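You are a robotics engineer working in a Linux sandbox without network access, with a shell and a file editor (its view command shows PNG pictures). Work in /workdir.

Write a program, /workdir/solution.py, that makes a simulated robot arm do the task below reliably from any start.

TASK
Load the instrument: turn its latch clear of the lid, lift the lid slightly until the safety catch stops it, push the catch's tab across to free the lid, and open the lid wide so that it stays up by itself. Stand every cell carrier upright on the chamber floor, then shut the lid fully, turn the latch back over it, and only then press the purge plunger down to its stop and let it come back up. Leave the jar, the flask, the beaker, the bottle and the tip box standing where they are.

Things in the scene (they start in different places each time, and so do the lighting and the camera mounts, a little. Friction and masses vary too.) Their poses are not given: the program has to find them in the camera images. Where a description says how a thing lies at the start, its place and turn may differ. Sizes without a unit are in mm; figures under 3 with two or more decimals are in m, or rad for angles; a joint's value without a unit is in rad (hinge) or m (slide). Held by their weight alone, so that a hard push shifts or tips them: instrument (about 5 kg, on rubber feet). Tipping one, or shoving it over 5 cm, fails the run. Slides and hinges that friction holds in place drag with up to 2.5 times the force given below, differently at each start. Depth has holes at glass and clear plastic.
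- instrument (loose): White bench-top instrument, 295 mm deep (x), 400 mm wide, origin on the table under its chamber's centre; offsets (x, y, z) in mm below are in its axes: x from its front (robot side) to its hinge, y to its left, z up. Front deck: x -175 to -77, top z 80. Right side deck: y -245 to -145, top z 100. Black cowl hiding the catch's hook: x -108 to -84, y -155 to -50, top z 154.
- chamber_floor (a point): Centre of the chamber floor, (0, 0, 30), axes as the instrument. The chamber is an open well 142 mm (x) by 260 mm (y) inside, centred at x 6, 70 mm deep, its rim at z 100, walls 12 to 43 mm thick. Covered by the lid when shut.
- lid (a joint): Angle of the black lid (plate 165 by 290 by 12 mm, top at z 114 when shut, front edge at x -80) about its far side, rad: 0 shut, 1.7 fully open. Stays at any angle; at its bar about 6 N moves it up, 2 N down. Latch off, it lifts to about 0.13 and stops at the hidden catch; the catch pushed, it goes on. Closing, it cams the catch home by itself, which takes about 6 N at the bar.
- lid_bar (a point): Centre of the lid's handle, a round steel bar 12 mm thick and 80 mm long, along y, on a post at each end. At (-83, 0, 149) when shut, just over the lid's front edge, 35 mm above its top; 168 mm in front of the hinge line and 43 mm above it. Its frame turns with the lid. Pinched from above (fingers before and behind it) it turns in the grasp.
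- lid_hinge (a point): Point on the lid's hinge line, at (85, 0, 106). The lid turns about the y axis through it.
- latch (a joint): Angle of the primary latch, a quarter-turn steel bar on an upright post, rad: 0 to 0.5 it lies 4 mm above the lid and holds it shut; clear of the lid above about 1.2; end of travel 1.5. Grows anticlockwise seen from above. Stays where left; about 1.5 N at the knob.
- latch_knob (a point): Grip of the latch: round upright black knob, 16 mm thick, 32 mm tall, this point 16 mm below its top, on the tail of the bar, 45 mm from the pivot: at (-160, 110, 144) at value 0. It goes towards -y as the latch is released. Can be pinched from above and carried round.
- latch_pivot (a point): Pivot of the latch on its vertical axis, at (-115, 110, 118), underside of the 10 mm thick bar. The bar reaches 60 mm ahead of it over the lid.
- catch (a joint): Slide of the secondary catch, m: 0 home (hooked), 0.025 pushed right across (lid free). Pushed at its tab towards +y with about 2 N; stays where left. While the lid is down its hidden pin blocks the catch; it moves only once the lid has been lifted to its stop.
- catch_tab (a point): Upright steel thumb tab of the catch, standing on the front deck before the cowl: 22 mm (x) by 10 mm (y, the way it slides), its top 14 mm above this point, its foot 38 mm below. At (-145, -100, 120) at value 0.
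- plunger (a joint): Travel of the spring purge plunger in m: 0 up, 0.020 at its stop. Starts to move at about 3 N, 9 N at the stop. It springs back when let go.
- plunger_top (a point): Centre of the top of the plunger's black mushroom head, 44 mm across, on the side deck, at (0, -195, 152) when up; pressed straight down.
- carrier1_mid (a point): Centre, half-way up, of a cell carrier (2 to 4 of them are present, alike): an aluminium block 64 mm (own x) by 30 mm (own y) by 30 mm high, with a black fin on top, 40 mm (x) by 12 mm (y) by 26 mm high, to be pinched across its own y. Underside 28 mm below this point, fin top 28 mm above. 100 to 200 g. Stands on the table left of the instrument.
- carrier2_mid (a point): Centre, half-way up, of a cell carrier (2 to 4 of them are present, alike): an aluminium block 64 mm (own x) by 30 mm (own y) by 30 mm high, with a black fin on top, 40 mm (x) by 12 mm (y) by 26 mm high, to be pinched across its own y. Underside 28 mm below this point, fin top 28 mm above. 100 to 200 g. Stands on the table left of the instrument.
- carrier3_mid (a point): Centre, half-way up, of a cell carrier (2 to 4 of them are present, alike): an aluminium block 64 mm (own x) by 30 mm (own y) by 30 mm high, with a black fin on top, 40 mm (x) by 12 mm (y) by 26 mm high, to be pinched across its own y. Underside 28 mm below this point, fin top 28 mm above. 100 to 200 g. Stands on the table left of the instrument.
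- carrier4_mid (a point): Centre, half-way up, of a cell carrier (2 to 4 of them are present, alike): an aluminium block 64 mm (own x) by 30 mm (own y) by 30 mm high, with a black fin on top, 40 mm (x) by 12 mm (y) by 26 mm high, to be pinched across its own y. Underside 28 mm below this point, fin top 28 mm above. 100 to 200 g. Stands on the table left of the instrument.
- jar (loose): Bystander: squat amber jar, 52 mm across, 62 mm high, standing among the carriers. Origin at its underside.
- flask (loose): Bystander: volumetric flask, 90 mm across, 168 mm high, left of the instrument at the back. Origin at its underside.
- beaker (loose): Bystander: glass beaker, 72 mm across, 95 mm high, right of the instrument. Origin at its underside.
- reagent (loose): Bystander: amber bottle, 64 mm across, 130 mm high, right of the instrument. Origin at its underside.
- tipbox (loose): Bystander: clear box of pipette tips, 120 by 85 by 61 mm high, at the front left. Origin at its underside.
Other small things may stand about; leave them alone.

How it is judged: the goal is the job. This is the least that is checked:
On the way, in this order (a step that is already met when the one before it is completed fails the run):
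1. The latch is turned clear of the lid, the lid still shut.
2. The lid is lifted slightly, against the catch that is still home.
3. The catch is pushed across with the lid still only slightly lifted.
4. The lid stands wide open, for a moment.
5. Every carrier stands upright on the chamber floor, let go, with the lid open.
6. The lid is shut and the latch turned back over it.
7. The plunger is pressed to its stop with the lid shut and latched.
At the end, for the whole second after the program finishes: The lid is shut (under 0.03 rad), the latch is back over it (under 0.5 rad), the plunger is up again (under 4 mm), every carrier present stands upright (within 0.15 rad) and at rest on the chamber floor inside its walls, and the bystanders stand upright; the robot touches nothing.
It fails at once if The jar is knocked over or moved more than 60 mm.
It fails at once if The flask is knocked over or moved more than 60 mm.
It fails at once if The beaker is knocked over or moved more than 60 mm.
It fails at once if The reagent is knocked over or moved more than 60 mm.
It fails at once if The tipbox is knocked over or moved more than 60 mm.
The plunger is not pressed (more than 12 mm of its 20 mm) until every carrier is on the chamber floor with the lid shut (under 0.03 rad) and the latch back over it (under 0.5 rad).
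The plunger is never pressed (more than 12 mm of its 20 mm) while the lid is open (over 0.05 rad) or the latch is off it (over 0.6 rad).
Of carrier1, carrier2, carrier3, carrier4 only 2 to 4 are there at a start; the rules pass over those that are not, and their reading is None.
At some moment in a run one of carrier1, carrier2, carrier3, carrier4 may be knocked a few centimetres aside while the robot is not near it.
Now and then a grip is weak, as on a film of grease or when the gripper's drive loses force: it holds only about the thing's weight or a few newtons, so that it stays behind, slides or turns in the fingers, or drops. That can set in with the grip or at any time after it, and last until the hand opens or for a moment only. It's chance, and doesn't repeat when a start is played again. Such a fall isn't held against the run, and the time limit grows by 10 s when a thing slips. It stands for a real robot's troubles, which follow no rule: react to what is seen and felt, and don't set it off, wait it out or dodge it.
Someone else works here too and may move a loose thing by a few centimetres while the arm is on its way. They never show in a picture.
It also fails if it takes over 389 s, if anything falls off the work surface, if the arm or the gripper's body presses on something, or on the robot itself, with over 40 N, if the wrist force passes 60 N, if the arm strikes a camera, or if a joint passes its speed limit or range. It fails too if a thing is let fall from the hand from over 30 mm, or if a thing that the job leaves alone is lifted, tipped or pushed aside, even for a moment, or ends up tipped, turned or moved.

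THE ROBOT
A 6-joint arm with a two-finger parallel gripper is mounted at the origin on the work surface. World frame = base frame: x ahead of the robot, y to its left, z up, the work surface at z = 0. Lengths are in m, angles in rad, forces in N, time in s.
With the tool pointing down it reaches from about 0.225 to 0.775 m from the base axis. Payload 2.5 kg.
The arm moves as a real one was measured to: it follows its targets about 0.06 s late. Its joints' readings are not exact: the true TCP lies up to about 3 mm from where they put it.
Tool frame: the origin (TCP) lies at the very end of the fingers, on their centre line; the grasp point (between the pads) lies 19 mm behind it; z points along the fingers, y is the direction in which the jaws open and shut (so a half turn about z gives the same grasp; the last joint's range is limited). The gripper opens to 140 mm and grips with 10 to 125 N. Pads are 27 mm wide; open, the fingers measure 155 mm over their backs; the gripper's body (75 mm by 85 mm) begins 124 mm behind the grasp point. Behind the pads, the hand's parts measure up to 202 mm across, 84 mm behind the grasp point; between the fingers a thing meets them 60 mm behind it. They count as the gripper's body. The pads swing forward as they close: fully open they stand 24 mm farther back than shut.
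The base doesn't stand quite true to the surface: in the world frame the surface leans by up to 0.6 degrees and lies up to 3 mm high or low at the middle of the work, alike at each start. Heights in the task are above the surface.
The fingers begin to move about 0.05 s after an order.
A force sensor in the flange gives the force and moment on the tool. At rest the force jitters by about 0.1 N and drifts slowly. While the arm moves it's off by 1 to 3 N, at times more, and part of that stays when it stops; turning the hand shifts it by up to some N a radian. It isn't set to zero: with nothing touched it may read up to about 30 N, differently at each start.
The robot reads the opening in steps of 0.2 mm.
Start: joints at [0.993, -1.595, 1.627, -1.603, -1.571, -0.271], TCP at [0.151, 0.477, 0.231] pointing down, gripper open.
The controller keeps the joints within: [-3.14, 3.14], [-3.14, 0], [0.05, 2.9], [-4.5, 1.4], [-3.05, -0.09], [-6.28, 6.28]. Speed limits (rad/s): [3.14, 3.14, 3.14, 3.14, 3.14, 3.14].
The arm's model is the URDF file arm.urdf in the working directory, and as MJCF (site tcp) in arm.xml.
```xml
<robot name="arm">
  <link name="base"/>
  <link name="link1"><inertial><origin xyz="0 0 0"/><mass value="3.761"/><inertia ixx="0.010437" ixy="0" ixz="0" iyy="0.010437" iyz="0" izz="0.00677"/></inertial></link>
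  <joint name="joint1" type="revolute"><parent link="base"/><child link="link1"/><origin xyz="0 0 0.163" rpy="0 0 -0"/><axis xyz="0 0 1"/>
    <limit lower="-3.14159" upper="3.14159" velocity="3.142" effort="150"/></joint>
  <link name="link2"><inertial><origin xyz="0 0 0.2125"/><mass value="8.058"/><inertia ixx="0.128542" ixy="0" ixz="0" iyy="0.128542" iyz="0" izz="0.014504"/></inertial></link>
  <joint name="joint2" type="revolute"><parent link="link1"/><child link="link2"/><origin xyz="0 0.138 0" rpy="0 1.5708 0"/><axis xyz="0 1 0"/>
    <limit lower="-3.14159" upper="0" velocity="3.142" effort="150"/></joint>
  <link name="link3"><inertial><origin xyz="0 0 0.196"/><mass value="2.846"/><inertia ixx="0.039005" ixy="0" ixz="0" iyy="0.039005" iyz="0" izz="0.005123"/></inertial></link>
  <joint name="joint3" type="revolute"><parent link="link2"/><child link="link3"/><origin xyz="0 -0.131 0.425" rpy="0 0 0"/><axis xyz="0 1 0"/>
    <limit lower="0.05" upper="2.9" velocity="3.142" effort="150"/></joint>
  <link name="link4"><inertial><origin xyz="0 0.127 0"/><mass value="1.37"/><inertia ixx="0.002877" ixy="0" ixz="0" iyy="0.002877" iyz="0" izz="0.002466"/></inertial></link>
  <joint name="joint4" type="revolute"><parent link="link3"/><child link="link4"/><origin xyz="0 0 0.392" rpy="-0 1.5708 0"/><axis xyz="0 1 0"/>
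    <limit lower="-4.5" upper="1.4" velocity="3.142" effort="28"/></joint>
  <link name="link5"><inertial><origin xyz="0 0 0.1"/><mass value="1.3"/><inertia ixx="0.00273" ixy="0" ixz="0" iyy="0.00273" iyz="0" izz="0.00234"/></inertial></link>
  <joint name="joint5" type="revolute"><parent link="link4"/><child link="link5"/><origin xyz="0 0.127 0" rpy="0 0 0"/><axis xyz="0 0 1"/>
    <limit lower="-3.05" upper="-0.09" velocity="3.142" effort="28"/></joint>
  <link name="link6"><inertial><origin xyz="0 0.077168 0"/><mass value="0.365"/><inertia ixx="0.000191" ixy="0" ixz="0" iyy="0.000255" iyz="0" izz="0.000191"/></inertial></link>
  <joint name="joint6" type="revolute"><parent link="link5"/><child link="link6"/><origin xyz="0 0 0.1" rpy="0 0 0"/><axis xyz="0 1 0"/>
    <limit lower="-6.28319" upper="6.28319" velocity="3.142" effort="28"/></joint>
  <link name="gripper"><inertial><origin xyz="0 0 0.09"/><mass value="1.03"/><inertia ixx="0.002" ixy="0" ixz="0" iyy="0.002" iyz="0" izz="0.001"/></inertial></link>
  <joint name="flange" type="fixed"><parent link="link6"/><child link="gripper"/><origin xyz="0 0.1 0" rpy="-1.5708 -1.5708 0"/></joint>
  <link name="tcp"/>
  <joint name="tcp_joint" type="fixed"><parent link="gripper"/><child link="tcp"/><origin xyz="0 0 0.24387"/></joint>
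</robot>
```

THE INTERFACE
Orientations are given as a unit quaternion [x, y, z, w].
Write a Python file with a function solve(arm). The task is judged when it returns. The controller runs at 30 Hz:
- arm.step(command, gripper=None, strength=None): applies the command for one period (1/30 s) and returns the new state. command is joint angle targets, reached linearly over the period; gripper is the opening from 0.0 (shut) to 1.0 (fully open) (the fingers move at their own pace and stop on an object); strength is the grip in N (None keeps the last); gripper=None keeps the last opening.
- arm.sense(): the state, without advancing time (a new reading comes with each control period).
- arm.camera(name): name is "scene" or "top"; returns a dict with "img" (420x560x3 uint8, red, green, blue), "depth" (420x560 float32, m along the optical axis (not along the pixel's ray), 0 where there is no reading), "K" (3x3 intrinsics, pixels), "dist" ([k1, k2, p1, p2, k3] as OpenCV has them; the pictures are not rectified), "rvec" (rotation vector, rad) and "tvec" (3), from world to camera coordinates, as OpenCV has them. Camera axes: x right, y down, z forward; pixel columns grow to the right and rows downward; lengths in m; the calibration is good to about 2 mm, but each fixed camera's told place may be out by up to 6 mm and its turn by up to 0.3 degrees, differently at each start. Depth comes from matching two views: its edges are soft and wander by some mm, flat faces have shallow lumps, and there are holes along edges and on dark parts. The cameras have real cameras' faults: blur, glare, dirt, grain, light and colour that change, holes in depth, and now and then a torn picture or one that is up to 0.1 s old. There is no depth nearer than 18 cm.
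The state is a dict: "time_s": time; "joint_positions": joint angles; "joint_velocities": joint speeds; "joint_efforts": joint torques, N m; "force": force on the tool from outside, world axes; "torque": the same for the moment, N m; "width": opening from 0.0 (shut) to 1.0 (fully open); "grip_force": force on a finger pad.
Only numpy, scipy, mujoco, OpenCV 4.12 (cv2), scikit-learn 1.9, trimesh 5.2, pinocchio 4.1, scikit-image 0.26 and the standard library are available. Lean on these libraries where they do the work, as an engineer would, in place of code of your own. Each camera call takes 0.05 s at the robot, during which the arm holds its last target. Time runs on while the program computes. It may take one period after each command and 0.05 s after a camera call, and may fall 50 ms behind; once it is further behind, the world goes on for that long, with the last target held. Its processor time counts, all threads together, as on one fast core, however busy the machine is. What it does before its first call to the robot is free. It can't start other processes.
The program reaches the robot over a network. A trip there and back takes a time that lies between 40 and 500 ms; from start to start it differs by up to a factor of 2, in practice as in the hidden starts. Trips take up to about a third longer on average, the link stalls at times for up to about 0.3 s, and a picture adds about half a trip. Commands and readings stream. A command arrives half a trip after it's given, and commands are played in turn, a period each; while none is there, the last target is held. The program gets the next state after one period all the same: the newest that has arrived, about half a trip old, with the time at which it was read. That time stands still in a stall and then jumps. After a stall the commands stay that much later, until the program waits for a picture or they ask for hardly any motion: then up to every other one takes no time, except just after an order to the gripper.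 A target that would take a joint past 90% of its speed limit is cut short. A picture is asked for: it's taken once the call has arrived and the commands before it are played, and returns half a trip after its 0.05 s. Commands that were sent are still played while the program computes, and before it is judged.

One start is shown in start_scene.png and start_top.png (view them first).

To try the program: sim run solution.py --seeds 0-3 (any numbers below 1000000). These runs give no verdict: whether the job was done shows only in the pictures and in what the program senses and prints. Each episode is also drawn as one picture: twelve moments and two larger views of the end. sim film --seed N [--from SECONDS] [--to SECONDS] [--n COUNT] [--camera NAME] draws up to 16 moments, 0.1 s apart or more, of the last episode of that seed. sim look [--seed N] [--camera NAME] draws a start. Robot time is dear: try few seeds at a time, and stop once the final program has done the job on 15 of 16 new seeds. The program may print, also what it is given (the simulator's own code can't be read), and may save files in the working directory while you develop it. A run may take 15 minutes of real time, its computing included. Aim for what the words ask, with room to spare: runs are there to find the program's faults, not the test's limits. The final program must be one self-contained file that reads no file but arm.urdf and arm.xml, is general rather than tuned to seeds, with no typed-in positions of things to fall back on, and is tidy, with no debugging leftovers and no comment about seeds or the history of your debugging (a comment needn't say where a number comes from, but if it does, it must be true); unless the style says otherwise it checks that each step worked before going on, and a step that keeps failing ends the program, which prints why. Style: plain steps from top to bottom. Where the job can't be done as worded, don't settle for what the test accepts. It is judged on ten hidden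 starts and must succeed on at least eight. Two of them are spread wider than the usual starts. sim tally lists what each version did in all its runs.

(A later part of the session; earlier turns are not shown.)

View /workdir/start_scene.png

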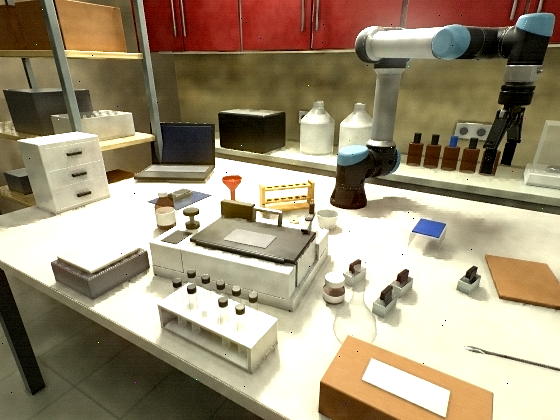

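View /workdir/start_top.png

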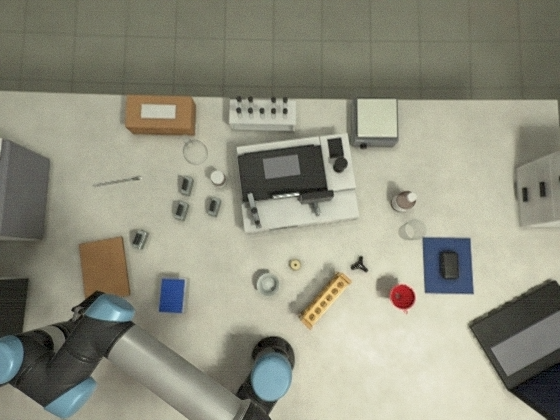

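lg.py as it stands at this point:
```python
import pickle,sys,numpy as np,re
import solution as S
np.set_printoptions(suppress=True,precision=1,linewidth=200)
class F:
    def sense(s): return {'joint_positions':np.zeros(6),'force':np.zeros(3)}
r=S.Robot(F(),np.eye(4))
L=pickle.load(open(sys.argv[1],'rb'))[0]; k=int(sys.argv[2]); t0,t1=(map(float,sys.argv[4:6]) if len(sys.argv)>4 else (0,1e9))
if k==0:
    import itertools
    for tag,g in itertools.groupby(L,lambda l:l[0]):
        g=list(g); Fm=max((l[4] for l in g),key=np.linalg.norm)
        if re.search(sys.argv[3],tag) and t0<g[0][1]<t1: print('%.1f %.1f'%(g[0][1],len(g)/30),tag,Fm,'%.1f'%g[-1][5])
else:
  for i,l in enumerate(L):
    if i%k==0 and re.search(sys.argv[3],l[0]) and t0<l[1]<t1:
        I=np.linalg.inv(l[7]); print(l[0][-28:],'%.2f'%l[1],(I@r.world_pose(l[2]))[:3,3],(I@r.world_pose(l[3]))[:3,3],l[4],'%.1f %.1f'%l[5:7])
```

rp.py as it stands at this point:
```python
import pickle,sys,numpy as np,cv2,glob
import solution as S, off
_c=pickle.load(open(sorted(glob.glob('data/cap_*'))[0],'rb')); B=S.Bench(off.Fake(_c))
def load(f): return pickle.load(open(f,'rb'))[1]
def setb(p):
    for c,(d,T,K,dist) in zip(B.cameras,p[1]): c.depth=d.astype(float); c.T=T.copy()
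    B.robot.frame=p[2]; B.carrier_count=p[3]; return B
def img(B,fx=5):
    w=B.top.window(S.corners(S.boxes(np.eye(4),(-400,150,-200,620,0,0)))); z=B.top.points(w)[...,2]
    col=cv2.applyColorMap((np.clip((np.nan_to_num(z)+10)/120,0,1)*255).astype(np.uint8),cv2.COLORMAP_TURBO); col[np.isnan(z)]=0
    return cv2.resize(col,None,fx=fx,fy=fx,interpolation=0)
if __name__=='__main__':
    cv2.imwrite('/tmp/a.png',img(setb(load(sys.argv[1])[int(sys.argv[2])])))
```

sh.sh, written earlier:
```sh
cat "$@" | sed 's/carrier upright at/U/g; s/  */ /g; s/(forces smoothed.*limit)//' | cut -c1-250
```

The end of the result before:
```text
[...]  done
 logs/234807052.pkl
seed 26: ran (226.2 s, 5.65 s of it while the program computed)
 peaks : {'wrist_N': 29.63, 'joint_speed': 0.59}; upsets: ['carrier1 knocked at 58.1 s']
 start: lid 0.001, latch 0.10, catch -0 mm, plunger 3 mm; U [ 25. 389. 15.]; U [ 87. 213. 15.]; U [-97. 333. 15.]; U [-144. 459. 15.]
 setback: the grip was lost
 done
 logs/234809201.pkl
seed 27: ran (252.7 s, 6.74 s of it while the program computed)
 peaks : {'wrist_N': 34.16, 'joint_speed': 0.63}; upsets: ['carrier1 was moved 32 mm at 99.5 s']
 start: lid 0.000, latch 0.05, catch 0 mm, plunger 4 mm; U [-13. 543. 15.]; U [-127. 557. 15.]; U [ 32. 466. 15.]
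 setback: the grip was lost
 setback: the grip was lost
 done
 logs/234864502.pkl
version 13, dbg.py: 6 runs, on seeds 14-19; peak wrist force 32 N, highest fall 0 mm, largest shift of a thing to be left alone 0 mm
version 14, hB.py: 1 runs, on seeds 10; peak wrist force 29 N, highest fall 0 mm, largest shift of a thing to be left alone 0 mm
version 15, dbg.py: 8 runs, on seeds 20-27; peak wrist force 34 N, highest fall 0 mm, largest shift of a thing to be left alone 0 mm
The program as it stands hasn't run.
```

```bash
cd /workdir; sh sh.sh rC.txt | sed -n '/^seed 27: ran/,$p' | cut -c1-170 | head -24; python lg.py logs/234864502.pkl 0 'carrier/(move|settle|pinch$)|swing|creep' ; ls pics | tail -9
cat > reach.py <<'E'
from rp import *
r=B.robot
for x in (500,540,640,670,700):
  for y in (-260,-100,80):
    for yaw in (-.3,0,.3):
        r.frame=S.planar(x,y,yaw); bad=[]
        r.q=r.q_start.copy()
        for name,T in dict(deck=S.downward((-140,10,80),1.57),tab=S.downward((-148,-120,112),1.57),knob=S.downward((-160,110,230),1.57),pl=S.downward((0,-195,230),1.57),slot=S.downward((6,-75,230),1.57),open=S.on_bar(r,1.67)@S.pose(p=(0,0,-45)),mid=S.on_bar(r,1.3)).items():
            if r.joints_for(S.handy(r,T)) is None: bad.append(name)
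        if bad: print(x,y,yaw,bad)
E
python reach.py
```

```text
seed 27: ran (252.7 s, 6.74 s of it while the program computed)
 peaks : {'wrist_N': 34.16, 'joint_speed': 0.63}; upsets: ['carrier1 was moved 32 mm at 99.5 s']
 printed:
 start: lid 0.000, latch 0.05, catch 0 mm, plunger 4 mm; U [-13. 543. 15.]; U [-127. 557. 15.]; U [ 32. 466. 15.]
 z corrected by 0.4 mm
 x corrected by -3.3 mm
 y corrected by 1.1 mm
 31.0 s find the instrument by touch: lid 0.000, latch 0.04, catch -0 mm, plunger 4 mm
 44.3 s release the latch: lid 0.000, latch 1.50, catch -1 mm, plunger 4 mm
 59.0 s lift the lid to its stop: lid 0.133, latch 1.49, catch 0 mm, plunger 4 mm
 73.7 s push the catch across: lid 0.131, latch 1.48, catch 23 mm, plunger 4 mm
 94.3 s open the lid: lid 1.662, latch 1.48, catch 23 mm, plunger 4 mm; U [-13. 542. 15.]; U [-126. 557. 15.]; U [ 31. 466. 15.]
 120.5 s load the carriers: lid 1.663, latch 1.46, catch 23 mm, plunger 4 mm; U [ 9. -78. 45.]; U [-41. 559. 15.]; U [-127. 557. 15.]
 setback: the grip was lost
 133.6 s load the carriers: lid 1.662, latch 1.50, catch 22 mm, plunger 4 mm; U [ 8. -77. 45.]; U [-127. 557. 15.]; U [-42. 561. 15.]
 setback: the grip was lost
 146.9 s load the carriers: lid 1.663, latch 1.46, catch 22 mm, plunger 4 mm; U [-41. 562. 15.]; U [ 7. -77. 45.]; U [-127. 557. 15.]
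 171.6 s load the carriers: lid 1.660, latch 1.48, catch 23 mm, plunger 4 mm; U [ 9. -78. 45.]; U [-127. 558. 15.]; U [ 9. -27. 45.]
 197.5 s load the carriers: lid 1.661, latch 1.46, catch 24 mm, plunger 4 mm; U [ 5. 24. 45.]; U [ 8. -79. 45.]; U [ 9. -27. 45.]
 220.7 s shut the lid: lid 0.000, latch 1.48, catch 2 mm, plunger 4 mm
 234.1 s latch the lid: lid 0.000, latch 0.03, catch 3 mm, plunger 4 mm
 the plunger stopped after 21.1 mm
 249.1 s purge: lid 0.002, latch 0.03, catch 1 mm, plunger 4 mm
 done
9.3 3.1 touch_up_frame/feel/creep [-3.5  1.7  8. ] 0.0
51.0 1.2 lift_lid_to_stop/swing_lid [  2.1  -2.6 -10.7] 10.1
52.1 3.1 lift_lid_to_stop/creep_lid/creep [ -3.8  -3.4 -16. ] 10.1
65.5 4.1 push_catch/feel/creep [  2.3 -11.7  -5.6] -0.0
80.5 2.6 open_lid/creep_lid/creep [  1.3  -2.  -11. ] 10.3
83.1 6.0 open_lid/swing_lid [-17.2  -0.5  12.4] 10.3
101.5 1.9 move_a_carrier/move [ 1.1 -1.  -0.8] 36.0
103.4 0.4 move_a_carrier/settle [-0.4 -0.  -0.5] 36.0
103.7 0.7 move_a_carrier/pinch [2.3 2.  3. ] 10.9
104.5 5.8 move_a_carrier/move [-1.2 -0.6 -3.1] 10.9
111.1 5.0 move_a_carrier/set_down/feel/creep [-1.1 -0.4  4.8] 10.9
126.5 1.9 move_a_carrier/move [-0.7  0.2  1.9] 36.0
128.4 0.3 move_a_carrier/settle [-0.6  0.4  0.4] 36.0
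128.7 0.7 move_a_carrier/pinch [ 0.8  0.4 -0.3] 10.8
129.4 0.6 move_a_carrier/move [-0.2  0.5 -3.4] 1.1
130.0 0.5 move_a_carrier/settle [0.3 1.  4.2] 0.0
139.5 1.9 move_a_carrier/move [-0.9 -0.5  1.4] 36.0
141.3 0.3 move_a_carrier/settle [-0.7 -0.3  0.1] 36.0
141.7 1.0 move_a_carrier/pinch [0.7 5.8 0.1] 11.7
142.6 0.6 move_a_carrier/move [-0.9 -0.9 -2.2] 0.8
143.2 0.5 move_a_carrier/settle [0.9 0.3 3.6] 0.0
152.5 1.9 move_a_carrier/move [0.1 0.4 1.6] 36.0
154.4 0.3 move_a_carrier/settle [ 0.3 -0.5  0.4] 36.0
154.7 0.7 move_a_carrier/pinch [ 1.3 -0.6  0.5] 10.9
155.4 6.2 move_a_carrier/move [-0.3  0.4 -4.2] 10.9
162.2 4.9 move_a_carrier/set_down/feel/creep [-1.   0.2  5.4] 10.9
177.8 1.9 move_a_carrier/move [-0.2 -0.8  1.9] 36.0
179.7 0.4 move_a_carrier/settle [-0.3 -0.6 -0.5] 36.0
180.0 0.7 move_a_carrier/pinch [-0.8 -0.3  2.5] 10.9
180.8 6.0 move_a_carrier/move [ 1.8 -3.4 -2.3] 10.9
187.4 4.9 move_a_carrier/set_down/feel/creep [-0.9  0.2  4.8] 10.9
205.1 6.0 shut_lid/swing_lid [ 6.5  2.9 14. ] 9.9
211.1 5.7 shut_lid/creep_lid/creep [-2.   8.6 26.4] 9.9
242.2 2.1 press_plunger/feel/creep [-4.7  3.6 15.5] 0.0
film_42_20.png
film_42_21.png
film_42_22.png
film_42_23.png
film_42_24.png
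film_42_25.png
film_42_26.png
film_42_27.png
look_1.png
640 -260 0.3 ['pl']
670 -260 0.3 ['pl']
700 -260 0 ['pl']
700 -260 0.3 ['pl']
```

View /workdir/pics/film_42_24.png

```bash
cd /workdir; cat solution.py
```

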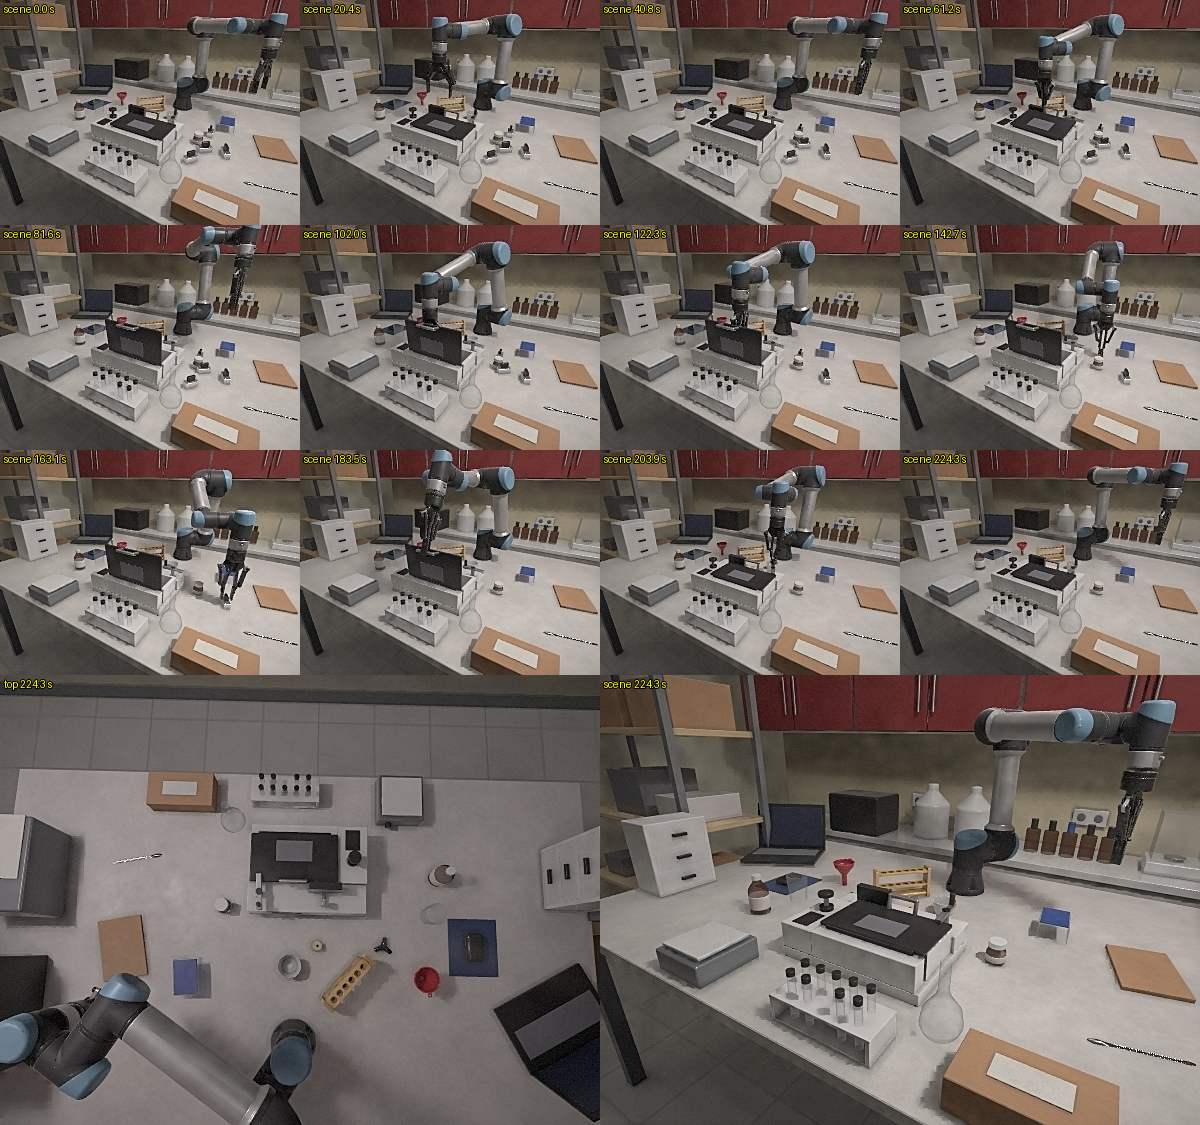

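```text
"""Load the instrument: unlatch and open the lid, stand the carriers inside, shut, latch, purge.

Lengths are in mm, angles in rad, forces in N. Unless a name says "world", poses are in the
instrument's frame, which the cameras find and a few light touches then make exact.
"""
from copy import copy
from itertools import compress, product
from types import SimpleNamespace

import cv2
import mujoco
import numpy as np
from scipy import ndimage
from scipy.optimize import least_squares
from scipy.spatial import cKDTree
from scipy.spatial.transform import Rotation
from skimage.morphology import disk

RATE = 30               # commands a second
FULL_GAP = 140
TRAVEL_Z = 230          # fingertips at this height clear everything but the open lid
CLEAR_MATCH, FAIR_MATCH, POOR_MATCH = 4.5, 6.5, 7.5     # mean depth errors of a fitted carrier
UP = np.array([0.0, 0.0, 1.0])

HINGE = np.array([85.0, 0, 106])
BAR = np.array([-83.0, 0, 149])
PIVOT = np.array([-115.0, 110, 0])
KNOB = np.array([-160.0, 110, 144])
PLUNGER = np.array([0.0, -195, 152])
DECK_Z, FLOOR_Z, RIM_Z = 80, 30, 100
LID_STOP, LID_OPEN, LATCH_END, CATCH_END, PLUNGER_END = 0.13, 1.7, 1.5, 25, 20


class Setback(Exception):
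    """An action went wrong; its step may look again and retry."""


class GiveUp(Exception):
    """A step cannot be done; the program ends."""


# ---------------------------------------------------------------- geometry

def rot(axis, angle):
    return cv2.Rodrigues(np.eye(3)["xyz".index(axis)] * float(angle))[0]


def pose(R=np.eye(3), p=(0, 0, 0)):
    T = np.eye(4)
    T[:3, :3], T[:3, 3] = R, p
    return T


def planar(x, y, yaw):
    return pose(rot("z", yaw), (x, y, 0))


def about(point, R):
    return pose(R, point - R @ point)


def apply(T, points):
    return np.asarray(points) @ T[:3, :3].T + T[:3, 3]


def at_height(T, z):
    return pose(T[:3, :3], (T[0, 3], T[1, 3], z))


def shifted(T, offset):
    return pose(p=offset) @ T


def downward(point, heading):
    """Tool pointing down at a point, its jaws opening along the heading."""
    return pose(rot("z", heading) @ [[0, 1, 0], [1, 0, 0], [0, 0, -1]], point)


def half_turned(T):
    return T @ pose(rot("z", np.pi))


def line(start, end):
    """The straight path(0..1) between two poses, its length and its turn."""
    turn = Rotation.from_matrix(end[:3, :3] @ start[:3, :3].T).as_rotvec()
    way = (end - start)[:3, 3]

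    def path(u):
        return pose(cv2.Rodrigues(u * turn)[0] @ start[:3, :3], start[:3, 3] + u * way)

    return path, np.linalg.norm(way), np.linalg.norm(turn)


# Shapes are lists of boxes: (pose, [low corner, high corner]).

def boxes(T, *spans):
    return [(T, np.reshape(span, (3, 2)).T.astype(float)) for span in spans]


def body_shape(T=np.eye(4)):
    return boxes(T, (-175, 120, -245, 155, 0, 30), (-175, -77, -245, 155, 30, 80),
                 (-77, 120, -245, -130, 30, 100), (-77, 120, 130, 145, 30, 100),
                 (-77, -65, -130, 130, 30, 100), (77, 120, -130, 130, 30, 100),
                 (-108, -84, -155, -50, 80, 154))


def lid_shape(angle, T=np.eye(4)):
    return boxes(T @ about(HINGE, rot("y", angle)),
                 (-80, 85, -145, 145, 102, 114), (-89, -77, -44, 44, 143, 155))


def latch_shape(angle):
    return boxes(about(PIVOT, rot("z", angle)), (-168, -55, 101, 119, 118, 128),
                 (-167, -153, 103, 117, 128, 160), (-125, -105, 100, 120, 80, 118))


def tab_shape(slide):
    return boxes(pose(p=(0, slide, 0)), (-156, -134, -105, -95, 80, 134))


def plunger_shape(travel):
    return boxes(pose(p=(0, 0, -travel)), (-20, 20, -215, -175, 138, 152))


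def carrier_shape(T):
    """A carrier's origin is the centre of its block; its z runs towards the fin."""
    return boxes(T, (-32, 32, -15, 15, -15, 15), (-20, 20, -6, 6, 15, 41))


def jar_shape(x, y):
    return [box for yaw in (0, np.pi / 3, -np.pi / 3)
            for box in boxes(planar(x, y, yaw), (-22, 22, -13, 13, 0, 62))]


def hand_shape(T, gap):
    """Fingers, knuckles, body and wrist, with the jaws anywhere up to the gap."""
    h = gap / 2
    return boxes(T, (-14, 14, -h - 8, h + 8, -35, 0), (-14, 14, -h - 13, h + 13, -68, -35),
                 (-19, 19, -h - 33, h + 33, -110, -68),
                 (-19, 19, -max(h + 33, 58), max(h + 33, 58), -143, -110),
                 (-38, 38, -max(h + 28, 64), max(h + 28, 64), -244, -143),
                 (-65, 65, -65, 65, -410, -244))


def corners(shape):
    return np.vstack([apply(T, list(product(*span.T))) for T, span in shape])


def surface(shape, spacing=6):
    """Points spread over the faces of a shape."""
    points = []
    for T, span in shape:
        grid = np.meshgrid(*[np.linspace(a, b, int((b - a) / spacing) + 2) for a, b in span.T])
        grid = np.reshape(grid, (3, -1)).T
        points.append(apply(T, grid[(grid == span[:, None]).any(axis=(0, 2))]))
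    return np.vstack(points)


def distances(shape, points):
    """Signed distance of each point from a shape."""
    nearest = np.full(len(points), np.inf)
    for T, span in shape:
        out = abs((points - T[:3, 3]) @ T[:3, :3] - span.mean(0)) - (span[1] - span[0]) / 2
        d = np.linalg.norm(np.maximum(out, 0), axis=1) + np.minimum(out.max(1), 0)
        nearest = np.minimum(nearest, d)
    return nearest


def clearance(shape, obstacles, enough):
    """Distance of a shape from the points of a k-d tree, capped at what is enough."""
    for T, span in shape:
        reach = np.linalg.norm(span[1] - span[0]) / 2 + max(enough, 0)
        near = obstacles.query_ball_point(apply(T, span.mean(0)), reach)
        if near:
            enough = min(enough, distances([(T, span)], obstacles.data[near]).min())
    return enough


def in_chamber(p):
    return (abs(p[..., 0] - 6) < 71) & (abs(p[..., 1]) < 130)


def on_instrument(p, margin=0):
    return (abs(p[..., 0] + 27.5) < 147.5 + margin) & (abs(p[..., 1] + 45) < 200 + margin)


def ground_under(p):
    if in_chamber(p):
        return FLOOR_Z
    if on_instrument(p):
        return DECK_Z if p[0] < -77 else RIM_Z
    return 0


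# ---------------------------------------------------------------- seeing

def fit(residuals, start, steps):
    """Robust least squares; wide difference steps smooth over the pixel grid."""
    steps = np.array(steps, float)

    def jacobian(x):
        return np.transpose([(residuals(x + d) - residuals(x - d)) / (2 * d.sum())
                             for d in np.diag(steps)])

    return least_squares(residuals, np.array(start, float), jacobian, x_scale=steps,
                         loss="cauchy", f_scale=8, max_nfev=12, ftol=1e-3).x


class Camera:
    """A depth camera, and the depth it would see if a given shape stood on the bench."""

    def __init__(self, arm, name):
        self.arm, self.name = arm, name
        shot = self.shoot(4)
        self.K, self.dist = shot["K"], shot["dist"]
        self.T = np.linalg.inv(pose(cv2.Rodrigues(shot["rvec"])[0], shot["tvec"] * 1000))
        rows, cols = self.depth.shape
        pixels = np.dstack(np.meshgrid(np.arange(cols), np.arange(rows))).astype(np.float32)
        xy = cv2.undistortPoints(pixels.reshape(-1, 1, 2), self.K, self.dist)
        self.rays = np.dstack([xy.reshape(rows, cols, 2), np.ones((rows, cols), np.float32)])

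    def shoot(self, count):
        """Keep the median depth of some pictures, NaN where most have a hole."""
        shots = [self.arm.camera(self.name) for _ in range(count)]
        depths = np.sort([np.where(s["depth"] > 0, s["depth"], np.inf) for s in shots], axis=0)
        valid = np.isfinite(depths).sum(0, keepdims=True)
        middle = np.concatenate([np.maximum(valid - 1, 0) // 2, valid // 2])
        median = np.take_along_axis(depths, middle, 0).mean(0)
        self.depth = np.where(2 * valid[0] >= count, 1000 * median, np.nan)
        return shots[-1]

    def points(self, window=np.s_[:, :]):
        return apply(self.T, self.rays[window] * self.depth[window][..., None])

    def window(self, points, pad=4):
        """The part of the picture that holds the points."""
        seen = apply(np.linalg.inv(self.T), points)
        uv = cv2.projectPoints(seen, np.zeros(3), np.zeros(3), self.K, self.dist)[0][:, 0]
        size = np.array(self.depth.shape[::-1])
        low = np.clip(uv.min(0) - pad, 0, size - 2).astype(int)
        high = np.clip(uv.max(0) + pad + 1, low + 2, size).astype(int)
        return np.s_[low[1]:high[1], low[0]:high[0]]

    def without(self, window, mask):
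        """A copy that has holes at the masked pixels of a window."""
        other = copy(self)
        other.depth = self.depth.copy()
        other.depth[window][mask] = np.nan
        return other

    def renderer(self, window, fixed=(), fine=1):
        """A function from a shape to its softened depth among the fixed shapes on the bench."""
        size = self.depth[window].shape
        rays = cv2.resize(self.rays[window], None, fx=fine, fy=fine).reshape(-1, 3).T.copy()

        def trace(shape, depth):
            for T, span in shape:
                local = np.linalg.inv(T) @ self.T
                slope = 1 / (local[:3, :3].astype(np.float32) @ rays + 1e-12)
                a, b = (span - local[:3, 3]).astype(np.float32)[:, :, None] * slope
                enter, leave = np.minimum(a, b).max(0), np.maximum(a, b).min(0)
                depth = np.where(enter < leave, np.minimum(depth, enter), depth)
            return depth

        bench = -self.T[2, 3] / np.minimum(self.T[2, :3] @ rays, -1e-3)
        behind = trace(fixed, bench.astype(np.float32))

        def render(shape):
            depth = cv2.GaussianBlur(trace(shape, behind).reshape(fine * size[0], -1), None, fine)
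            return cv2.resize(depth, size[::-1], interpolation=cv2.INTER_AREA)

        return render


def misfit(cameras, region, fixed=(), fine=1, pad=4):
    """A function from a shape to measured minus expected depth, around the region's points."""
    views = []
    for camera in cameras:
        window = camera.window(region, pad)
        valid = np.isfinite(camera.depth[window])
        views.append((camera.renderer(window, fixed, fine), valid, camera.depth[window][valid]))
    return lambda shape: np.concatenate(
        [depth - render(shape)[valid] for render, valid, depth in views])


def cost(residuals):
    return np.log1p((residuals / 8) ** 2).sum()


def find_bench(camera):
    """The bench plane as the camera has it in the world."""
    p = camera.points(np.s_[::2, ::2]).reshape(-1, 3)
    p = p[(abs(p[:, 2]) < 25) & (p[:, 0] > 0) & (np.hypot(p[:, 0], p[:, 1]) < 850)]
    A, keep = np.c_[p[:, :2], np.ones(len(p))], np.ones(len(p), bool)
    for tolerance in (10, 6, 4, 4):
        plane = np.linalg.lstsq(A[keep], p[keep, 2], rcond=None)[0]
        keep = abs(p[:, 2] - A @ plane) < tolerance
    return pose(rot("x", plane[1]) @ rot("y", -plane[0]), (0, 0, plane[2]))


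def find_footprint(camera):
    """Rough pose of the instrument: the raised patch whose outline has its size."""
    p = camera.points()
    raised = (p[..., 2] > 70) & (p[..., 2] < 170) & (np.hypot(p[..., 0], p[..., 1]) < 1000)
    labels, count = ndimage.label(ndimage.binary_opening(raised, iterations=3))
    outlines = [cv2.minAreaRect(p[labels == i + 1][:, :2].astype(np.float32))
                for i in range(count)]
    errors = [abs(np.sort(size) - (295, 400)).sum() for _, size, _ in outlines]
    if not errors or min(errors) > 120:
        raise GiveUp("the instrument is not to be seen")
    (x, y), _, degrees = outlines[np.argmin(errors)]
    return planar(x, y, np.radians((degrees + 45) % 90 - 45)) @ planar(27.5, 45, 0)


def find_instrument(camera, lid):
    """Pose of the instrument, which stands near the origin of the camera's frame."""
    error = misfit([camera], corners(body_shape() + lid_shape(lid)) * 1.05)

    def residuals(x):
        return error(body_shape(planar(*x)) + lid_shape(lid, planar(*x)))

    return planar(*fit(residuals, (0, 0, 0), (2, 2, 0.01)))


def find_joint(cameras, shape, end, fixed, fine=2):
    """Value of a joint between 0 and its end: a coarse search, then a fit."""
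    values = np.linspace(0, end, 16)
    error = misfit(cameras, np.vstack([corners(shape(v)) for v in values]), fixed, fine)
    best = min(values, key=lambda v: cost(error(shape(v))))
    return fit(lambda x: error(shape(x[0])), [best], [end / 60])[0]


# The ways a carrier can rest: its turn, the height of its block's centre, the yaws that differ.
RESTS = {"upright": (np.eye(3), 15, np.pi),
         "leaning": (rot("x", 0.9), 21, 2 * np.pi),
         "on its side": (rot("x", np.pi / 2), 15, 2 * np.pi),
         "on its end": (rot("y", np.pi / 2), 32, 2 * np.pi),
         "upside down": (rot("x", np.pi), 41, np.pi)}


def resting(rest, x, y, yaw, ground):
    R, height, _ = RESTS[rest]
    return pose(rot("z", yaw) @ R, (x, y, ground + height))


def thing_shape(kind, x, ground):
    """A carrier resting in one of its ways, or the jar, which might pass for one."""
    return jar_shape(*x[:2]) if kind == "jar" else carrier_shape(resting(kind, *x, ground))


class Patch:
    """A raised patch in the top view, to be explained by carriers and the jar."""

    def __init__(self, top, side, points, fixed):
        self.fixed, self.points, self.outline = fixed, points, cKDTree(points[:, :2])
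        self.centre = points.mean(0)
        self.ground = ground_under(self.centre)
        self.cameras = [self.alone(camera) for camera in ([top] if self.ground else [top, side])]
        self.top = self.cameras[0]
        self.window = top.window(points, pad=14)
        self.stamps = {}

    def alone(self, camera):
        """The camera's view with the neighbours blanked out."""
        window = camera.window(self.points, pad=30)
        p = np.nan_to_num(camera.points(window))
        apart = self.outline.query(p[..., :2], distance_upper_bound=20)[0] > 10
        return camera.without(window, apart & (p[..., 2] > self.ground + 8))

    def stamp(self, kind, yaw):
        """How far a thing raises the depth around the pixel that shows its middle."""
        if (kind, yaw) not in self.stamps:
            window = self.top.window([(*self.centre[:2], self.ground + 25)], pad=17)
            slab = boxes(np.eye(4), (-900, 900, -900, 900, -1, self.ground))
            render = self.top.renderer(window, slab)
            shape = thing_shape(kind, (*self.centre[:2], yaw), self.ground)
            self.stamps[kind, yaw] = render([]) - render(shape)
        return self.stamps[kind, yaw]

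    def rise(self, others):
        bare = self.top.renderer(self.window, self.fixed + others)([])
        return (bare - self.top.depth[self.window]).astype(np.float32)

    def best_thing(self, kinds, others):
        """Slide every kind at every yaw over the patch, then fit the best few properly."""
        rise = self.rise(others)
        valid = np.isfinite(rise).astype(np.float32)
        rise = np.clip(np.nan_to_num(rise), -20, 70)
        rays = self.top.rays[self.window] @ self.top.T[:3, :3].T
< truncated lines 390-809 >
...(robot, downward((-112, -102.5, 122), np.pi / 2)), 135)
    robot.tare()
    correct(1, robot.centre(105)[1], -102.5)
    bench.leave(125)
    bench.felt.add("frame")


def turn_latch(bench, goal):
    """Take the knob between the jaws, with a little play, and carry it round the pivot."""
    robot, start = bench.robot, np.clip(bench.latch, 0, LATCH_END)
    T = downward(KNOB - 7 * UP, np.pi / 2)
    if robot.needs_half_turn(about(PIVOT, rot("z", LATCH_END / 2)) @ T):
        T = half_turned(T)

    def at(angle):
        return about(PIVOT, rot("z", angle)) @ T

    bench.reach(at(start), 38)
    robot.open_to(18)
    robot.follow(lambda u: at(start + u * (goal - start)), 2 * abs(goal - start), limit=22)
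    robot.settle()
    bench.leave(32)


def on_bar(robot, angle):
    """The hand on the lid's bar. It leans back as the lid opens, to keep within reach."""
    T = handy(robot, downward(BAR, 0))
    bar = apply(about(HINGE, rot("y", angle)), BAR)
    return pose(rot("y", -0.2 * angle) @ T[:3, :3], bar) @ pose(p=(0, 0, 17))


def take_bar(bench, strength):
    angle = np.clip(bench.lid, 0, LID_OPEN)
    bench.reach(on_bar(bench.robot, angle), 34)
    if not 8 < bench.robot.pinch(strength) < 18:
        raise Setback("the bar is not in the grip")
    return angle


def swing_lid(robot, start, goal):
    """Carry the bar round the hinge, giving way to any force along the radius."""
    offset = (robot.target() - on_bar(robot, start))[:3, 3]

    def path(u):
        angle = start + u * (goal - start)
        outward = rot("y", angle) @ (BAR - HINGE) / np.linalg.norm(BAR - HINGE)
        offset[:] += outward * (robot.force() @ outward) * 0.17 / RATE
        return shifted(on_bar(robot, angle), offset)

    robot.follow(path, 0.8 + 3.5 * abs(goal - start), limit=42, holding=12)


def creep_lid(robot, start, goal, until):
    """Move the lid slowly until a force is met; the lead is what the arm yields at that force."""
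    offset = (robot.target() - on_bar(robot, start))[:3, 3]
    length = abs(goal - start) * np.linalg.norm(BAR - HINGE)
    return robot.creep(lambda u: shifted(on_bar(robot, start + u * (goal - start)), offset),
                       length, until, lead=0.8 + until / 11)


def lift_lid_to_stop(bench):
    robot = bench.robot
    angle = take_bar(bench, 30)
    if angle < 0.095:
        swing_lid(robot, angle, 0.105)
        angle = 0.105
        bench.lid_drag = np.clip(-robot.force()[2], bench.lid_drag, 18)
    if creep_lid(robot, angle, LID_STOP + 0.06, until=bench.lid_drag + 6):
        bench.felt.add("lid stop")
    robot.relax()
    bench.leave(32)


def push_catch(bench):
    """Push the tab across with the side of the shut fingers."""
    robot = bench.robot
    if "lid stop" not in bench.felt:
        lift_lid_to_stop(bench)
    bench.felt -= {"lid stop", "catch end"}
    home = -105 - 7.5
    bench.reach(handy(robot, downward((-148, home - 9, 112), np.pi / 2)), 0, back=60)
    stopped = robot.feel((0, 9 + CATCH_END + 8, 0), until=10, lead=3.5)
    slide = robot.position()[1] - home
    robot.move(shifted(robot.target(), (0, -10, 0)), speed=40, limit=45)
    bench.leave(0, back=60)
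    if not stopped or slide < CATCH_END - 3:
        raise Setback(f"the catch's end was not felt (fingers at {slide:.0f} mm)")
    bench.felt.add("catch end")


def open_lid(bench):
    robot = bench.robot
    angle = take_bar(bench, 25)
    if angle < LID_STOP + 0.03:
        if creep_lid(robot, angle, LID_STOP + 0.05, until=bench.lid_drag + 9):
            robot.relax()
            raise Setback("the catch still holds the lid")
        angle = LID_STOP + 0.05
    swing_lid(robot, angle, LID_OPEN - 0.03)
    robot.settle()
    bench.lid = LID_OPEN - 0.03
    bench.leave(30)


def shut_lid(bench):
    robot = bench.robot
    angle = take_bar(bench, 30)
    if angle > LID_STOP + 0.03:
        swing_lid(robot, angle, LID_STOP + 0.03)
        angle = LID_STOP + 0.03
    creep_lid(robot, angle, -0.05, until=24)
    robot.relax()
    bench.leave(32)


def press_plunger(bench):
    robot = bench.robot
    bench.reach(handy(robot, downward(PLUNGER + 6 * UP, np.pi / 2)), 0)
    robot.tare()
    robot.move(shifted(robot.target(), (0, 0, -(6 + PLUNGER_END - 6))), speed=15)
    stopped = robot.feel((0, 0, -12), until=15, lead=2.2)
    travel = PLUNGER[2] - robot.position()[2]
    robot.move(at_height(robot.target(), PLUNGER[2] + 10), speed=25, limit=50)
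    if not stopped or travel < PLUNGER_END - 3:
        raise Setback(f"the plunger's stop was not felt (travel {travel:.1f} mm)")
    print(f"  the plunger stopped after {travel:.1f} mm")
    bench.felt.add("plunger stop")


# ---------------------------------------------------------------- carriers

def fin_grips():
    """Grips of an upright carrier, in its own frame, the plainest first."""
    def tool(heading, lean, aside=0):
        tip = (0, aside, 20.5 + 13.5 * abs(np.sin(lean)))
        return downward(tip, heading) @ pose(rot("y", lean))

    for lean, gap in product((0, 0.25, -0.25, 0.45, -0.45), (36, 26)):
        yield SimpleNamespace(T=tool(np.pi / 2, lean), gap=gap, thickness=12, release=26,
                              strength=20)
    # Close beside something, the fin is taken by its ends instead.
    for lean, aside in product((0, 0.25, -0.25), (0, 8, -8)):
        yield SimpleNamespace(T=tool(0, lean, aside), gap=58, thickness=40, release=52,
                              strength=20)


def fallen_grips(carrier, leans, righting):
    """Grips of a fallen carrier. Those for righting it lean towards its fin."""
    up, (x, y, z) = carrier.T[2, :3], np.eye(3)
    # Each hold: the jaws' axis, the thickness between them, where the fingertips go.
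    if carrier.rest == "on its end":
        holds = [(y, 30, 0 * z), (z, 56, 13 * z), (y, 12, 30 * z)]
    elif carrier.rest == "on its side":
        holds = [(x, 64, 0 * z), (x, 40, 30 * z - 6 * up)]
        holds += [(z, 56, 13 * z + aside * x - 6 * up) for aside in (0, 12, -12)]
    else:
        holds = [(x, 64, 0 * z)]
    for (axis, thickness, tip), lean, play in product(holds[:1 if righting else None], leans,
                                                      (24, 14)):
        jaws = axis if np.cross(up, z) @ axis > -0.5 else -axis
        forward = -Rotation.from_rotvec(lean * jaws).apply(up)
        T = pose(np.c_[np.cross(jaws, forward), jaws, forward], tip + forward * thickness / 20)
        yield SimpleNamespace(T=T, gap=thickness + play, thickness=thickness,
                              release=thickness + 14, strength=40)


def chamber_places(carrier):
    """Places on the floor, the far side first so that no carrier passes over another."""
    turns = sorted((0, np.pi), key=lambda yaw: -np.cos(yaw - carrier.x[2]))
    for yaws, xs in ((turns, (6,)), (turns + [np.pi / 2, -np.pi / 2], (-15, 6, 27))):
        for y, x, yaw in product([*range(-75, 101, 5), -85, -95], xs, yaws):
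            yield resting("upright", x, y, yaw, FLOOR_Z)


def bench_places(carrier, rest):
    """Places on the bench left of the instrument, the nearest first."""
    spots = sorted(product(range(-260, 21, 40), range(240, 441, 40)),
                   key=lambda s: np.linalg.norm(s - carrier.x[:2]))
    for (x, y), yaw in product(spots, np.arange(8) * np.pi / 4):
        yield resting(rest, x, y, yaw, 0)


def plan_transfer(bench, carrier, margin):
    """A grip, a place and a way there that keep a margin from everything else, or None."""
    robot = bench.robot
    others = [box for c in bench.carriers if c is not carrier for box in carrier_shape(c.T)]
    obstacles = cKDTree(np.vstack([bench.clutter, surface(bench.instrument + others)]))
    standing = obstacles.data[(obstacles.data[:, 2] > FLOOR_Z + 3) | ~on_instrument(obstacles.data, 1)]
    standing = cKDTree(standing)

    def hand_fits(T, gap):
        return (clearance(hand_shape(T, gap), standing, margin) >= margin
                and robot.joints_for(handy(robot, T)) is not None
                and robot.joints_for(handy(robot, at_height(T, TRAVEL_Z))) is not None)

    def leaves_room(place):
        grip = next(fallen_grips(SimpleNamespace(T=place, rest=carrier.rest), [np.pi / 4], True))
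        return hand_fits(place @ grip.T, grip.gap + 10)

    if carrier.rest == "upright":
        options = [(fin_grips(), lambda: chamber_places(carrier), 10, None)]
    else:
        fallen_by = np.arccos(max(carrier.T[2, 2], 0))
        next_rest = "on its side" if carrier.rest == "upside down" else "upright"
        options = [(fallen_grips(carrier, (fallen_by / 2, max(0, fallen_by - 0.95)), True),
                    lambda: bench_places(carrier, next_rest), 22, None),
                   (fallen_grips(carrier, (0, 0.2, -0.2), False),
                    lambda: bench_places(carrier, carrier.rest), 22, leaves_room)]
    for grips, places, room, suitable in options:
        for grip in grips:
            if not hand_fits(carrier.T @ grip.T, grip.gap):
                continue
            for place in places():
                if (clearance(carrier_shape(place), standing, room + margin) >= room + margin
                        and hand_fits(place @ grip.T, grip.release)
                        and (suitable is None or suitable(place))):
                    return grip, place, obstacles
    return None


def carry_route(robot, grip, pick, drop, obstacles):
    """Poses from above the pick to above the drop: low if that is free, over the left wall."""
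    ends = pick[:3, 3], drop[:3, 3]
    heading = np.arctan2(drop[1, 1], drop[0, 1])
    if in_chamber(ends[0]) != in_chamber(ends[1]):
        outside = ends[0] if in_chamber(ends[1]) else ends[1]
        between = downward((0, np.clip(outside[1], 200, 230), 0), heading)
    else:
        between = downward((ends[0] + ends[1]) / 2, heading)
    for z in (110, 165, TRAVEL_Z):
        route = [at_height(T, z) for T in (pick, between, drop)]
        way = [line(a, b)[0](u) for a, b in zip(route, route[1:]) for u in np.linspace(0, 1, 15)]
        swept = [box for T in way for box in hand_shape(T, grip.thickness)
                 + boxes(pose(p=T[:3, 3]), (-36, 36, -36, 36, -57, 0))]
        if clearance(swept, obstacles, 4) >= 4:
            break
    return route


def move_a_carrier(bench):
    """Bring one carrier on: into the chamber if it stands, back on its feet if it has fallen."""
    robot = bench.robot
    waiting = [c for c in bench.carriers if not c.loaded]
    if not waiting:
        raise Setback("a carrier is not to be seen")
    bench.clutter = find_clutter(bench.top, bench.carriers)
    waiting.sort(key=lambda c: (-c.ground, c.rest != "upright", np.linalg.norm(c.x[:2])))
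    for margin, carrier in product((7, 3, 0, -3), waiting):
        plan = plan_transfer(bench, carrier, margin)
        if plan:
            break
    else:
        raise Setback("there is no room to grip a carrier")
    grip, place, obstacles = plan
    pick, drop = handy(robot, carrier.T @ grip.T), place @ grip.T
    if not np.allclose(pick, carrier.T @ grip.T):
        drop = half_turned(drop)

    robot.set_gap(grip.gap, grip.strength)
    robot.travel(at_height(pick, max(carrier.ground + 110, 175 if carrier.ground else 0)))
    changed, well_seen = bench.disturbed(carrier.T[:3, 3]) if not carrier.ground else (False, False)
    if changed:
        raise Setback("something was moved while the arm was on its way")
    robot.tare()
    robot.move(at_height(pick, carrier.ground + 70), speed=80, limit=8)
    if well_seen and margin > 3:
        robot.move(pick, speed=25, limit=6)
    elif robot.feel(pick[:3, 3] - robot.target()[:3, 3], until=5, lead=1.8):
        robot.relax()
        raise Setback("the fingers landed on something")
    robot.settle()
    if abs(robot.pinch(grip.strength) - grip.thickness) > 4:
        raise Setback("the carrier is not in the grip")

    try:
        for T in carry_route(robot, grip, pick, drop, obstacles):
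            robot.move(T, speed=130, holding=grip.thickness)
        robot.move(shifted(drop, 26 * UP), speed=100, holding=grip.thickness)
    except Setback:
        robot.settle()
        if robot.gap() > grip.thickness - 4:     # still in the hand: take it back
            robot.travel(shifted(pick, 26 * UP))
            set_down(robot, grip)
        raise
    set_down(robot, grip)


def set_down(robot, grip):
    """Lower the carrier until it stands, wherever it has slid to in the fingers, and let go."""
    robot.tare()
    landed = robot.feel(-36 * UP, until=4, lead=1.8)
    robot.relax()
    robot.open_to(grip.release)
    robot.move(shifted(robot.target(), 40 * UP), speed=60, limit=45)
    if not landed:
        raise Setback("the ground was not felt")


# ---------------------------------------------------------------- the job

def step(bench, name, action, done, tries=4):
    """Act and look again until the step is seen to be done."""
    for _ in range(tries):
        try:
            action(bench)
        except Setback as setback:
            print(f"  setback: {setback}")
            back_out(bench)
        bench.look()
        print(f"{bench.robot.state['time_s']:5.1f} s  {name}: {bench.report()}")
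        if done():
            return
    raise GiveUp(f"could not {name} in {tries} tries")


def back_out(bench):
    """Let go of whatever is pinched, and draw the fingers clear."""
    robot = bench.robot
    robot.settle()
    robot.open_to(robot.free_gap)
    T = robot.target()
    if on_instrument(T[:3, 3], 50) and T[2, 3] > RIM_Z:
        robot.move(T @ pose(p=(0, 0, -45)), speed=60, limit=50)
    elif T[2, 3] < RIM_Z:
        robot.move(shifted(T, 45 * UP), speed=60, limit=50)


def solve(arm):
    try:
        b = Bench(arm)
        print(f"start: {b.report()}")
        step(b, "find the instrument by touch", touch_up_frame,
             lambda: "frame" in b.felt and b.carrier_count >= 2)
        shut = b.lid    # as these cameras read it
        step(b, "release the latch", lambda b: turn_latch(b, LATCH_END + 0.02),
             lambda: b.latch > 1.33)
        step(b, "lift the lid to its stop", lift_lid_to_stop,
             lambda: "lid stop" in b.felt and b.lid > shut + LID_STOP - 0.025)
        step(b, "push the catch across", push_catch,
             lambda: "catch end" in b.felt and b.catch > CATCH_END - 7)
        step(b, "open the lid", open_lid, lambda: b.lid > LID_OPEN - 0.12)
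        step(b, "load the carriers", move_a_carrier, lambda: b.loaded() == b.carrier_count,
             tries=b.carrier_count + 8)
        step(b, "shut the lid", shut_lid, lambda: b.lid < shut + 0.012)
        step(b, "latch the lid", lambda b: turn_latch(b, 0),
             lambda: b.latch < 0.3 and b.lid < shut + 0.012)
        plunger_up = b.plunger
        step(b, "purge", press_plunger,
             lambda: "plunger stop" in b.felt and b.plunger < plunger_up + 4)
        print("done")
    except (GiveUp, Setback) as reason:
        print(f"stopped: {reason}")
```

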